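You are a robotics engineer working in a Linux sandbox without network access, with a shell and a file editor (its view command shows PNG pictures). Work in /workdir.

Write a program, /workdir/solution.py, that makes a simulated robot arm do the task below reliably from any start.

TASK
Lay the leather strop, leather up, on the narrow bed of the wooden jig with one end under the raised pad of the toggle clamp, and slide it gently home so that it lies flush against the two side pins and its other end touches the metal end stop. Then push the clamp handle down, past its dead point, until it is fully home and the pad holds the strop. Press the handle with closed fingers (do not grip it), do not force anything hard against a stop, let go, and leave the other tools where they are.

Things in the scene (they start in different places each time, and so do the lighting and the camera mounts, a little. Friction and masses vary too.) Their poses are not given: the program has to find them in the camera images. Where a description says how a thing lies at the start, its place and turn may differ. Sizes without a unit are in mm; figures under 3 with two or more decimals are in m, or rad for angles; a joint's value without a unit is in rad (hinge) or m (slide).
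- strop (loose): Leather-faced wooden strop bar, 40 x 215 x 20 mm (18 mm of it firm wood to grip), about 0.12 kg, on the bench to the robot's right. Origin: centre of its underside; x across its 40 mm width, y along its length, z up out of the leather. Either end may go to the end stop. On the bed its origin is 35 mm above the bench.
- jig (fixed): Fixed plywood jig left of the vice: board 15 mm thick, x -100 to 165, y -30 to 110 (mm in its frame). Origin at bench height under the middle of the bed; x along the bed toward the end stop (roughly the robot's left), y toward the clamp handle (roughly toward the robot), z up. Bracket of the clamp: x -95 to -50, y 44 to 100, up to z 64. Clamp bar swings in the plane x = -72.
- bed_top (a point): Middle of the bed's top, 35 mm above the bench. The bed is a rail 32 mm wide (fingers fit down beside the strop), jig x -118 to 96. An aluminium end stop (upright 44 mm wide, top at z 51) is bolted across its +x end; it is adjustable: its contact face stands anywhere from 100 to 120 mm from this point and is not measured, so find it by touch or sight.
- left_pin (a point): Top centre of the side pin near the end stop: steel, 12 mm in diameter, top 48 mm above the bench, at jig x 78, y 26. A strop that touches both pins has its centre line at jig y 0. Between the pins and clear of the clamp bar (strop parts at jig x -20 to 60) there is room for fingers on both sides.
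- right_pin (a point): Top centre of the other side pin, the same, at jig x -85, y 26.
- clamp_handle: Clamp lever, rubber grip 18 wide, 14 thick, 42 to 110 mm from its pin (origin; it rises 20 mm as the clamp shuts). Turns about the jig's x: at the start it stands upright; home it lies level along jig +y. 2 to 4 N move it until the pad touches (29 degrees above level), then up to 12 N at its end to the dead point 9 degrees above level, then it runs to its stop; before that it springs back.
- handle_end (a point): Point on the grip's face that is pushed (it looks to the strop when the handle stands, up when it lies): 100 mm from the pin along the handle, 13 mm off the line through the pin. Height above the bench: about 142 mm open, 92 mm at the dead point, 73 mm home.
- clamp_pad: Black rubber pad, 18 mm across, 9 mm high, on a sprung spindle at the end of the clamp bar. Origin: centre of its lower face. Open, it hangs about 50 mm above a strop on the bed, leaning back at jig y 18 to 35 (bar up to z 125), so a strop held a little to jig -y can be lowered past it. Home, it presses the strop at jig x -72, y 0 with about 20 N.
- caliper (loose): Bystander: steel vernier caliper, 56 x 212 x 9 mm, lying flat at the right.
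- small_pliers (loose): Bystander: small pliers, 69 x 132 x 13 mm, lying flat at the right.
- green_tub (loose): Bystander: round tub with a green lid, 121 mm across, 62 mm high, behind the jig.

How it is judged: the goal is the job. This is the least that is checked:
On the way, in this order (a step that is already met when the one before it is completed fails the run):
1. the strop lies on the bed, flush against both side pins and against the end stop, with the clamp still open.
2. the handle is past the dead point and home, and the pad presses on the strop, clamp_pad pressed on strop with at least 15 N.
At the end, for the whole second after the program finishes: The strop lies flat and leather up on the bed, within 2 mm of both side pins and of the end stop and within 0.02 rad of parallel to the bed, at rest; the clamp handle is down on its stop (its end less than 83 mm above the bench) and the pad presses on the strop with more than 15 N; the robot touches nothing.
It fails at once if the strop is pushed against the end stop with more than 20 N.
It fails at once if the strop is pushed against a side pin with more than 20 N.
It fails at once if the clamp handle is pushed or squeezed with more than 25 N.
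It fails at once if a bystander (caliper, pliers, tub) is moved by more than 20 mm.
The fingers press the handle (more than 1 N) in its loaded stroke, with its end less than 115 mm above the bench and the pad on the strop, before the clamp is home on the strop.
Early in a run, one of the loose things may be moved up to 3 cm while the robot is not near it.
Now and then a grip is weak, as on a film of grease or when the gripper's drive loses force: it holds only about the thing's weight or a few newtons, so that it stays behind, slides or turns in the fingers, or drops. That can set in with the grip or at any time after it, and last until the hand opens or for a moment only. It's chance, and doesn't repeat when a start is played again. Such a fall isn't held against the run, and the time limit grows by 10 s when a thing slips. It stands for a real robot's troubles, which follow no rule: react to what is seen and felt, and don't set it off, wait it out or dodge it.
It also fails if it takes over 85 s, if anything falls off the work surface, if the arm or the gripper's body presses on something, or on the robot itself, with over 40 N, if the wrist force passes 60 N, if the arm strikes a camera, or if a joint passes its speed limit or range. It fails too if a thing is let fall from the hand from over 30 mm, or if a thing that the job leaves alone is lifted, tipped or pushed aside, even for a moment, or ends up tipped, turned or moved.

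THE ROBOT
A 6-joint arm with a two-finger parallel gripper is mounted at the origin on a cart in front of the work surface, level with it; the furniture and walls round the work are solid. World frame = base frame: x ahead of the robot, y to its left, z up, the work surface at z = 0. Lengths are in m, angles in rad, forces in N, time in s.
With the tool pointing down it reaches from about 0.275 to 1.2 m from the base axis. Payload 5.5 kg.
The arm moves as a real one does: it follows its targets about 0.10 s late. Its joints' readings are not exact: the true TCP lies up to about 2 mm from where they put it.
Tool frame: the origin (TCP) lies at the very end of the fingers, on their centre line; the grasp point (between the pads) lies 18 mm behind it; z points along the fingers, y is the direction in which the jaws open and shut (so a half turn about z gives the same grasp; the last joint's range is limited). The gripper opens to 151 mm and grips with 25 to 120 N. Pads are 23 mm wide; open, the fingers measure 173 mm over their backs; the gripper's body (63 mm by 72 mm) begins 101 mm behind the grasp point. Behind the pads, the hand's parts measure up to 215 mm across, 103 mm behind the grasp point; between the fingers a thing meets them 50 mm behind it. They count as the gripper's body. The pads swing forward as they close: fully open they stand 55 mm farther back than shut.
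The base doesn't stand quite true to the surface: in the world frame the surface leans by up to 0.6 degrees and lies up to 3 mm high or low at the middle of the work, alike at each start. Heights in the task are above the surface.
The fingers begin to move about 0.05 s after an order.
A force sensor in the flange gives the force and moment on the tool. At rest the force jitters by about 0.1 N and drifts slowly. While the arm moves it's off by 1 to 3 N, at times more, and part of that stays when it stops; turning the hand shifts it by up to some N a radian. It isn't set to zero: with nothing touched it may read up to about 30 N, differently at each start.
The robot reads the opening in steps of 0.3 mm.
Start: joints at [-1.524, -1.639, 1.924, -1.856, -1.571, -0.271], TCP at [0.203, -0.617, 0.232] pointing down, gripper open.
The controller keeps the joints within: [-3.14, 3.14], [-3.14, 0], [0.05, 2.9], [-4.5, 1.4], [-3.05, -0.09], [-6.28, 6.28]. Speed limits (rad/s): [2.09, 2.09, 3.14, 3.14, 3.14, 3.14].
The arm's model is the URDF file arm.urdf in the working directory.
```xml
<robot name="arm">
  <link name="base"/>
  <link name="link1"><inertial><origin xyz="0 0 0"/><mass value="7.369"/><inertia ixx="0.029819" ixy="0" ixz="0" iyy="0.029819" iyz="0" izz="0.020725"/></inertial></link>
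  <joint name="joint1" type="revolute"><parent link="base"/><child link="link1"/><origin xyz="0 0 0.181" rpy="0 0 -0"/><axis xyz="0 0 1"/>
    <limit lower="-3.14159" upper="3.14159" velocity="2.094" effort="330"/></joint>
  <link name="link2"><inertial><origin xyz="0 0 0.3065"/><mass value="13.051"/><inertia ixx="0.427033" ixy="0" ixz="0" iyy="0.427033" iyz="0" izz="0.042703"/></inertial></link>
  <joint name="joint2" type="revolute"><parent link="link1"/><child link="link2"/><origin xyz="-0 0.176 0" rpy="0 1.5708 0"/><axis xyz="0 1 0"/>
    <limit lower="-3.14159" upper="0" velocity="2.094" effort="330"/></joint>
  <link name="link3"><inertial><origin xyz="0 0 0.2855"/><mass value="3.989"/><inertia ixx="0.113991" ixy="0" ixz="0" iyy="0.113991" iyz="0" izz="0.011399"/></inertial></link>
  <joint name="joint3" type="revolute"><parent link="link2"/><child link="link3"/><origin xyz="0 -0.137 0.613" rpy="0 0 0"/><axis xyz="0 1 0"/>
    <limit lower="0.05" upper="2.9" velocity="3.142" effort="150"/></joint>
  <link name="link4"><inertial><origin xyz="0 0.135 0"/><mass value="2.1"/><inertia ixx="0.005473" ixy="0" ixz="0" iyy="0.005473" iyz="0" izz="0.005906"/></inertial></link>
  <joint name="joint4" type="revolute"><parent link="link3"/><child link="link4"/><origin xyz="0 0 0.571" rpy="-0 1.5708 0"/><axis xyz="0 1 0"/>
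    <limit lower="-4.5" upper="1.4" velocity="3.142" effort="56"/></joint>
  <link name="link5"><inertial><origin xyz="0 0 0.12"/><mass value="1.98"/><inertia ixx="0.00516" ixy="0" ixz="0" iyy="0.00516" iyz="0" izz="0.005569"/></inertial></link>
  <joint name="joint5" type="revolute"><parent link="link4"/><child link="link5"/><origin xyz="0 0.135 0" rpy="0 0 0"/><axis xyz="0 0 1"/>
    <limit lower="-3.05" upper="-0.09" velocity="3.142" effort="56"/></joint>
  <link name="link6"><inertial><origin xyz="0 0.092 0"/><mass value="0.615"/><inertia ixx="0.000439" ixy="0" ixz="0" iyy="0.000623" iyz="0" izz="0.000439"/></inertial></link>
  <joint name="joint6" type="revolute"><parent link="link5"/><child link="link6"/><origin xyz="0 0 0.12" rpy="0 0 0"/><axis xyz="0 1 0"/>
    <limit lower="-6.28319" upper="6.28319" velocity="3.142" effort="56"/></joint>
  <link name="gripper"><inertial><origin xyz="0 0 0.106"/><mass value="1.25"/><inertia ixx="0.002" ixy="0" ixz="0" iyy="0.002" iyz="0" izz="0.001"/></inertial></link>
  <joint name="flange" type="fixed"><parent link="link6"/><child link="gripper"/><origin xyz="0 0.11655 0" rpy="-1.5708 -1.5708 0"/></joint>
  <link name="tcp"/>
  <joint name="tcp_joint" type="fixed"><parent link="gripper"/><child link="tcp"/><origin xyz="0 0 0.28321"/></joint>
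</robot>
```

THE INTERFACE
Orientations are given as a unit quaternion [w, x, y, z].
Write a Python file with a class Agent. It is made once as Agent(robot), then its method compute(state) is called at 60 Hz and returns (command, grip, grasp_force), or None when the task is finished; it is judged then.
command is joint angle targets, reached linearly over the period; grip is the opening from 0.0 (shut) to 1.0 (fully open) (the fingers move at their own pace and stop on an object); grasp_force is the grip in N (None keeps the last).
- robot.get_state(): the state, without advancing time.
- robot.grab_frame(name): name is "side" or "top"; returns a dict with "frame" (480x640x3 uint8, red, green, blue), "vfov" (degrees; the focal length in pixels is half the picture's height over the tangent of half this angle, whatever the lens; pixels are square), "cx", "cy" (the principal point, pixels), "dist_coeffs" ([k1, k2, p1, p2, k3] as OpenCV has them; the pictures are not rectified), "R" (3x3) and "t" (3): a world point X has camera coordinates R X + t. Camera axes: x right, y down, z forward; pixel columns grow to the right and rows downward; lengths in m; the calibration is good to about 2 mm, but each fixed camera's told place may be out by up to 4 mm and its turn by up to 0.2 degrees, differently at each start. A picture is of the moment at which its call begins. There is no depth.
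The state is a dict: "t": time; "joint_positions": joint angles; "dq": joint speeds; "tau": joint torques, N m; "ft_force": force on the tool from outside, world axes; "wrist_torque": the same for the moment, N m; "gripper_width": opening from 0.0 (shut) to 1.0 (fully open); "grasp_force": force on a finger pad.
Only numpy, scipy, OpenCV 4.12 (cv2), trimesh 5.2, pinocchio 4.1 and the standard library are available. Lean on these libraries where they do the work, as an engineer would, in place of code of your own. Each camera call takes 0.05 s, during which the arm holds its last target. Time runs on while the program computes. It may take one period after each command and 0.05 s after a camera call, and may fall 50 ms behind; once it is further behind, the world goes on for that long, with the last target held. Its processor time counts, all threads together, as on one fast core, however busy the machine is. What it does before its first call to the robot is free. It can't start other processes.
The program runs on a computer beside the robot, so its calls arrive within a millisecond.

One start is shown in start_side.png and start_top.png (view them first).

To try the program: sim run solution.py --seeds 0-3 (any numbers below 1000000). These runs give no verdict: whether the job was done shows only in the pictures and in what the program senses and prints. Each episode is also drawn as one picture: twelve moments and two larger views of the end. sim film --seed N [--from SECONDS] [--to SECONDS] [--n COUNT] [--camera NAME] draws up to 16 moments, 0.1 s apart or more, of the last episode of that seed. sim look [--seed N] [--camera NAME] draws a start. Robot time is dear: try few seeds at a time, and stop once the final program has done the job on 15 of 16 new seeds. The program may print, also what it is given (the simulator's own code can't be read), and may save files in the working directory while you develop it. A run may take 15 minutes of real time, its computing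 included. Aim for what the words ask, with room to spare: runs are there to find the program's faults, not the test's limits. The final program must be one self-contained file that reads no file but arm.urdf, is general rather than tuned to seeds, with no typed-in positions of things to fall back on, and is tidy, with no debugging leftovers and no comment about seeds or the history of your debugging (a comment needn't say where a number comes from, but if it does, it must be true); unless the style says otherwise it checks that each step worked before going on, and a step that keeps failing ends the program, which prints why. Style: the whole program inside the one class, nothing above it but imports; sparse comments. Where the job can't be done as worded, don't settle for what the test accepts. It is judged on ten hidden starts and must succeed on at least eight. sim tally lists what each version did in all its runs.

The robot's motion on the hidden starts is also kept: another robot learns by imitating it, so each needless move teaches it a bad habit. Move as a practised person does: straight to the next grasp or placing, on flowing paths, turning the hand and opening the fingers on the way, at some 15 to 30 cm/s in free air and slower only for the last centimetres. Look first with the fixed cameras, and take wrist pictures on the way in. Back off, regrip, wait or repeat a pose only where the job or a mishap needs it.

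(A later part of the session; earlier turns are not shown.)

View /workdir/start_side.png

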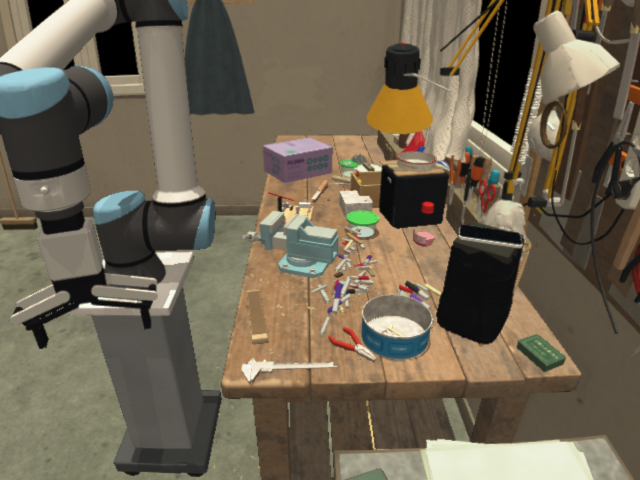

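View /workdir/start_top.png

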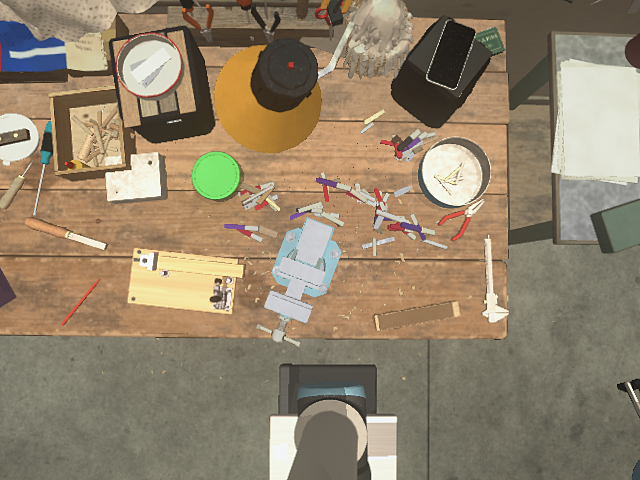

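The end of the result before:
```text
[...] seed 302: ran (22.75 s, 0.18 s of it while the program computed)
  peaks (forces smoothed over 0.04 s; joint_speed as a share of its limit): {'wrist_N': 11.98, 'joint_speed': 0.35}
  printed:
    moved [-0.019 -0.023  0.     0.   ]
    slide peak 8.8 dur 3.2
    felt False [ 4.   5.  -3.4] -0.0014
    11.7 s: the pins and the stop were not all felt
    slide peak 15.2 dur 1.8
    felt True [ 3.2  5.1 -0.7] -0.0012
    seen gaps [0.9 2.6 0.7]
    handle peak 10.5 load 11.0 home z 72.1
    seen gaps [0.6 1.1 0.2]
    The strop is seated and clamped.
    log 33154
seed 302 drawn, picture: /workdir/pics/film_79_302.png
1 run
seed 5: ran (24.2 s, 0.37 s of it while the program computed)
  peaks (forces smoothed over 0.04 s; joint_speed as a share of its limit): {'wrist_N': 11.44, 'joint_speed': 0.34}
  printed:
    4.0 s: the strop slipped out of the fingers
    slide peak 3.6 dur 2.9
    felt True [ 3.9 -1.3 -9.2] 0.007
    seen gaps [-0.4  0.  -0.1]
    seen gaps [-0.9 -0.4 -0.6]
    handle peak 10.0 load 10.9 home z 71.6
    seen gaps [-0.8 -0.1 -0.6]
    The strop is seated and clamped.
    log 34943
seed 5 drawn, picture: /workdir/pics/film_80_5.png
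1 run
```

```bash
cd /workdir/dev; python3 pl.py 33154 11.5 17 </dev/null
```

View /tmp/p.png

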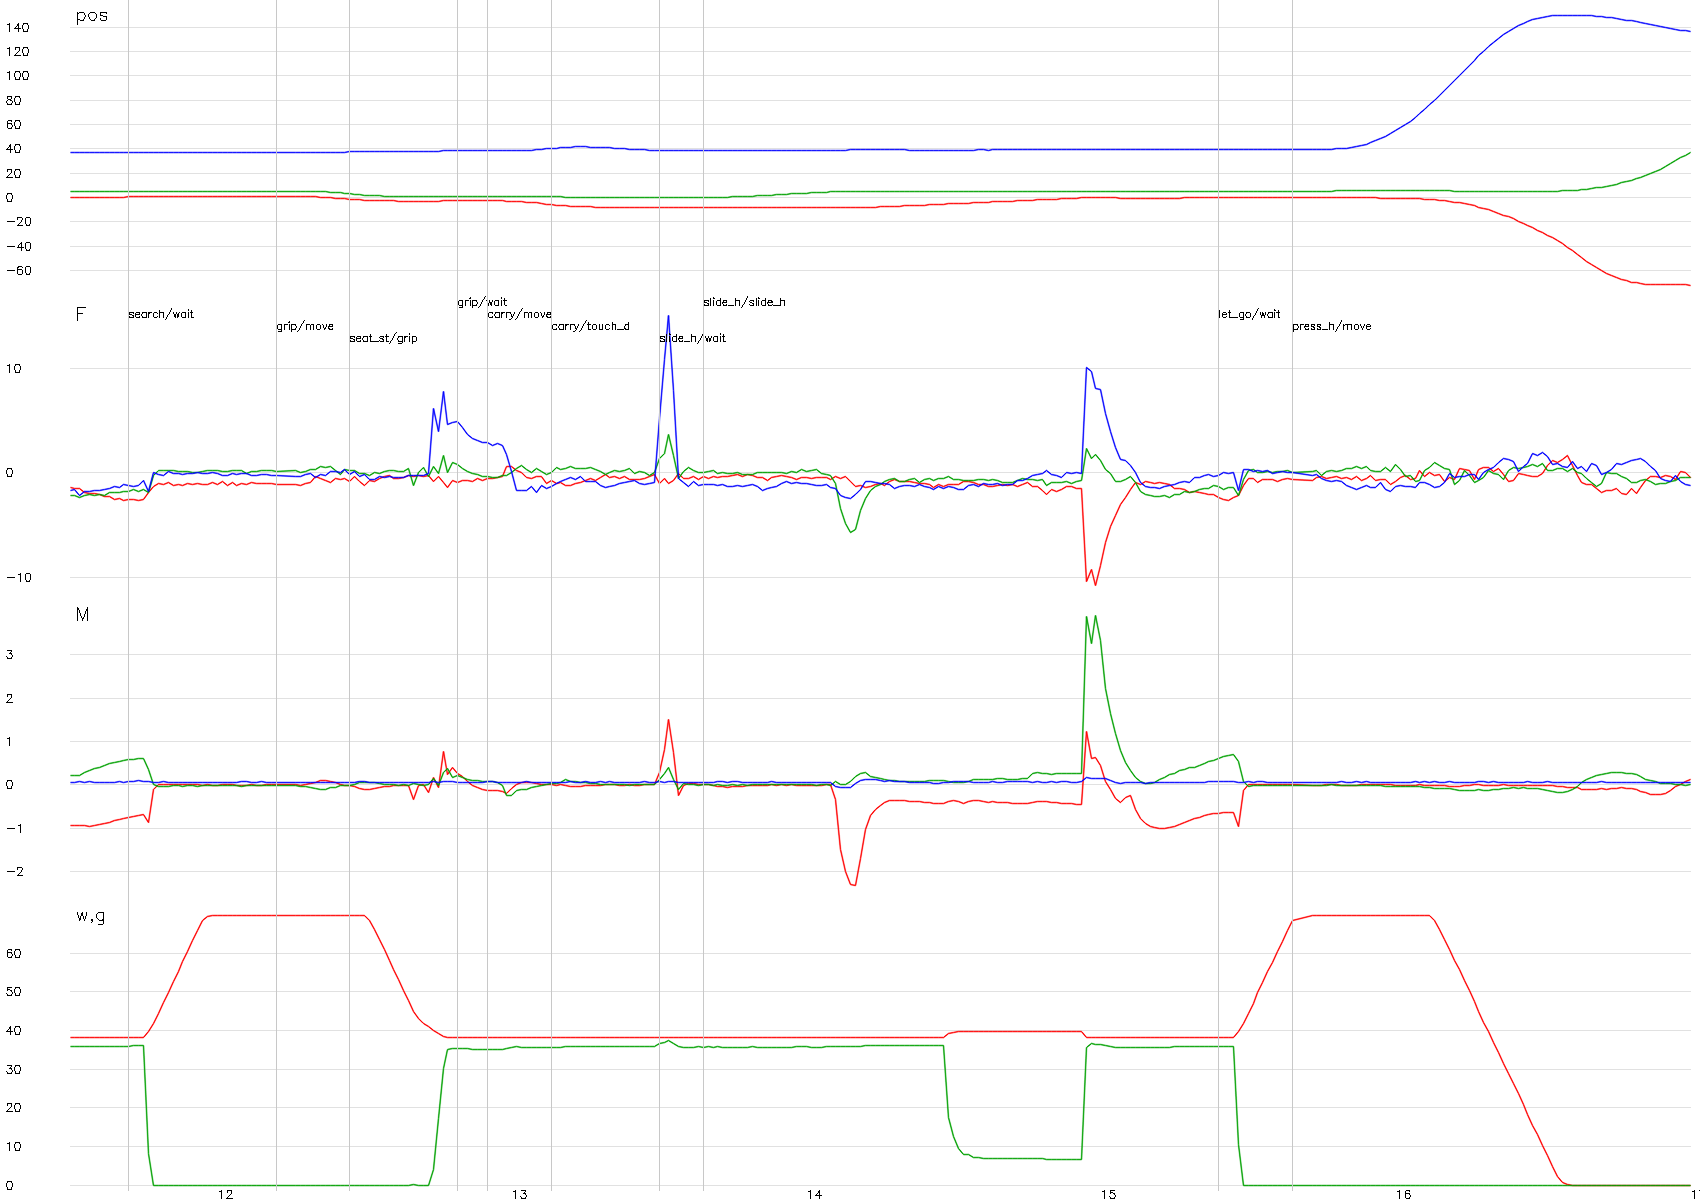

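```bash
cd /workdir; awk 'length>121{print "long: "FNR}' solution.py; sim run solution.py --seeds 400-407 | grep -v -e drawn -e printed:; sim run solution.py --seeds 408-415 | grep -v -e drawn -e printed:; python3 -c "
import cv2,glob,numpy as np
ims=[]
for s in range(400,416):
    a=cv2.imread(glob.glob('pics/film_*_%d.png'%s)[0])[675:,:600][195:335,70:270];a=cv2.resize(a,None,fx=2.2,fy=2.2,interpolation=cv2.INTER_CUBIC);cv2.putText(a,str(s),(5,20),0,.7,(0,255,255),2);ims.append(a)
cv2.imwrite('/tmp/end2.png',np.vstack([np.hstack(ims[i:i+4]) for i in range(0,16,4)]))"
```

View /tmp/end2.png

```text
seed 400: ran (18.64 s, 0.74 s of it while the program computed)
  peaks (forces smoothed over 0.04 s; joint_speed as a share of its limit): {'wrist_N': 10.85, 'joint_speed': 0.3}
    The strop is seated and clamped.
seed 401: ran (18.76 s, 0.51 s of it while the program computed)
  peaks (forces smoothed over 0.04 s; joint_speed as a share of its limit): {'wrist_N': 9.81, 'joint_speed': 0.31}
    The strop is seated and clamped.
seed 402: ran (18.44 s, 0.56 s of it while the program computed)
  peaks (forces smoothed over 0.04 s; joint_speed as a share of its limit): {'wrist_N': 10.74, 'joint_speed': 0.31}
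    The strop is seated and clamped.
seed 403: ran (18.8 s, 0.75 s of it while the program computed)
  peaks (forces smoothed over 0.04 s; joint_speed as a share of its limit): {'wrist_N': 10.64, 'joint_speed': 0.29}
    The strop is seated and clamped.
seed 404: ran (18.92 s, 0.11 s of it while the program computed)
  peaks (forces smoothed over 0.04 s; joint_speed as a share of its limit): {'wrist_N': 16.25, 'joint_speed': 0.31}
    The strop is seated and clamped.
seed 405: ran (18.16 s, 0.11 s of it while the program computed)
  peaks (forces smoothed over 0.04 s; joint_speed as a share of its limit): {'wrist_N': 10.16, 'joint_speed': 0.34}
    The strop is seated and clamped.
seed 406: ran (19.11 s, 0.66 s of it while the program computed)
  peaks (forces smoothed over 0.04 s; joint_speed as a share of its limit): {'wrist_N': 10.26, 'joint_speed': 0.31}
    The strop is seated and clamped.
seed 407: ran (18.83 s, 0.55 s of it while the program computed)
  peaks (forces smoothed over 0.04 s; joint_speed as a share of its limit): {'wrist_N': 12.17, 'joint_speed': 0.31}
    The strop is seated and clamped.
8 run
seed 408: ran (18.16 s, 0.49 s of it while the program computed)
  peaks (forces smoothed over 0.04 s; joint_speed as a share of its limit): {'wrist_N': 12.79, 'joint_speed': 0.34}
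    The strop is seated and clamped.
seed 409: ran (18.21 s, 0.54 s of it while the program computed)
  peaks (forces smoothed over 0.04 s; joint_speed as a share of its limit): {'wrist_N': 11.05, 'joint_speed': 0.33}
    The strop is seated and clamped.
seed 410: ran (21.12 s, 0.88 s of it while the program computed)
  peaks (forces smoothed over 0.04 s; joint_speed as a share of its limit): {'wrist_N': 13.6, 'joint_speed': 0.33}
    4.6 s: the strop slipped out of the fingers
    The strop is seated and clamped.
seed 411: ran (18.61 s, 0.59 s of it while the program computed)
  peaks (forces smoothed over 0.04 s; joint_speed as a share of its limit): {'wrist_N': 10.61, 'joint_speed': 0.33}
    The strop is seated and clamped.
seed 412: ran (18.39 s, 0.28 s of it while the program computed)
  peaks (forces smoothed over 0.04 s; joint_speed as a share of its limit): {'wrist_N': 10.36, 'joint_speed': 0.29}
    The strop is seated and clamped.
seed 413: ran (20.95 s, 0.15 s of it while the program computed)
  peaks (forces smoothed over 0.04 s; joint_speed as a share of its limit): {'wrist_N': 12.24, 'joint_speed': 0.31}
    4.1 s: the strop slipped out of the fingers
    The strop is seated and clamped.
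seed 414: ran (18.77 s, 0.24 s of it while the program computed)
  peaks (forces smoothed over 0.04 s; joint_speed as a share of its limit): {'wrist_N': 13.42, 'joint_speed': 0.28}
    The strop is seated and clamped.
seed 415: ran (21.31 s, 0.47 s of it while the program computed)
  peaks (forces smoothed over 0.04 s; joint_speed as a share of its limit): {'wrist_N': 11.42, 'joint_speed': 0.31}
    4.4 s: the strop slipped out of the fingers
    The strop is seated and clamped.
8 run
```

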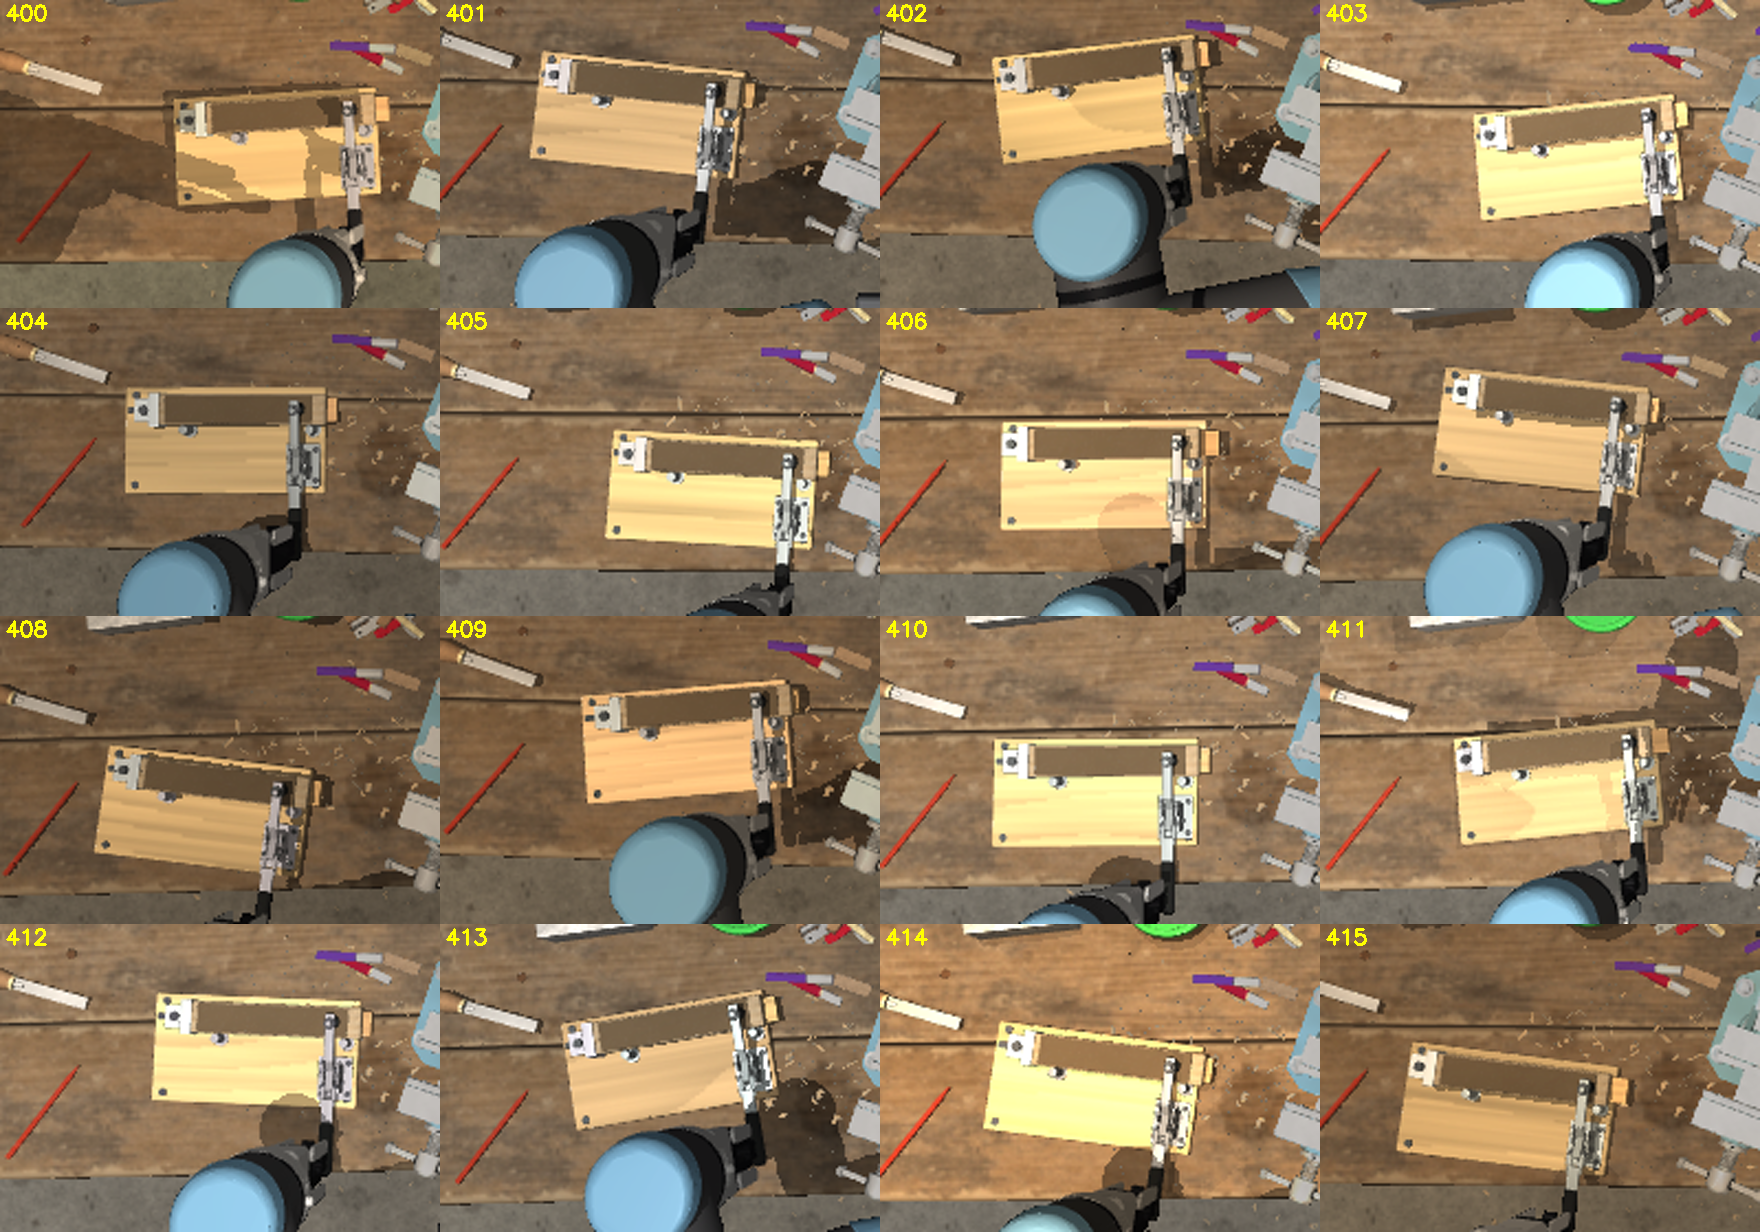

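```bash
cd /workdir; rm -f trial.py cap.py; sim tally | tail -40; grep -n -i -E "seed|debug|mark|pickle|print\(" solution.py; wc -l solution.py
```

```text
versions 1-7: 22 runs
version 8, inj_air.py: 1 runs, on seeds 7; peak wrist force 11 N, highest fall 90 mm, largest shift of a thing to be left alone 0 mm
version 9, inj_vice.py: 1 runs, on seeds 8; peak wrist force 107 N, highest fall 27 mm, largest shift of a thing to be left alone 0 mm
version 10, inj_vice.py: 1 runs, on seeds 8; peak wrist force 10 N, highest fall 21 mm, largest shift of a thing to be left alone 0 mm
version 11, inj_jig.py: 1 runs, on seeds 9; peak wrist force 9 N, highest fall 47 mm, largest shift of a thing to be left alone 0 mm
version 12, cap.py: 24 runs, on seeds 100-123; peak wrist force 0 N, highest fall 0 mm, largest shift of a thing to be left alone 0 mm
version 13, solution.py: 16 runs, on seeds 200-215; peak wrist force 14 N, highest fall 0 mm, largest shift of a thing to be left alone 0 mm
version 14, trial.py: 3 runs, on seeds 206-207,214; peak wrist force 12 N, highest fall 0 mm, largest shift of a thing to be left alone 0 mm
version 15, solution.py: 8 runs, on seeds 300-307; peak wrist force 42 N, highest fall 7 mm, largest shift of a thing to be left alone 0 mm
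version 16, trial.py: 1 runs, on seeds 302; peak wrist force 28 N, highest fall 0 mm, largest shift of a thing to be left alone 0 mm
version 17, inj_seat.py: 1 runs, on seeds 302; peak wrist force 12 N, highest fall 0 mm, largest shift of a thing to be left alone 0 mm
version 18, inj_doubt.py: 1 runs, on seeds 5; peak wrist force 11 N, highest fall 0 mm, largest shift of a thing to be left alone 0 mm
version 19, solution.py as it stands: 16 runs, on seeds 400-415; peak wrist force 16 N, highest fall 0 mm, largest shift of a thing to be left alone 0 mm
62:            print("Giving up:", why)
503:                print(f"{self.state['t']:.1f} s: {what}")
555:                print(f"{self.state['t']:.1f} s: {what}")
574:        print("The strop is seated and clamped.")
574 solution.py
```

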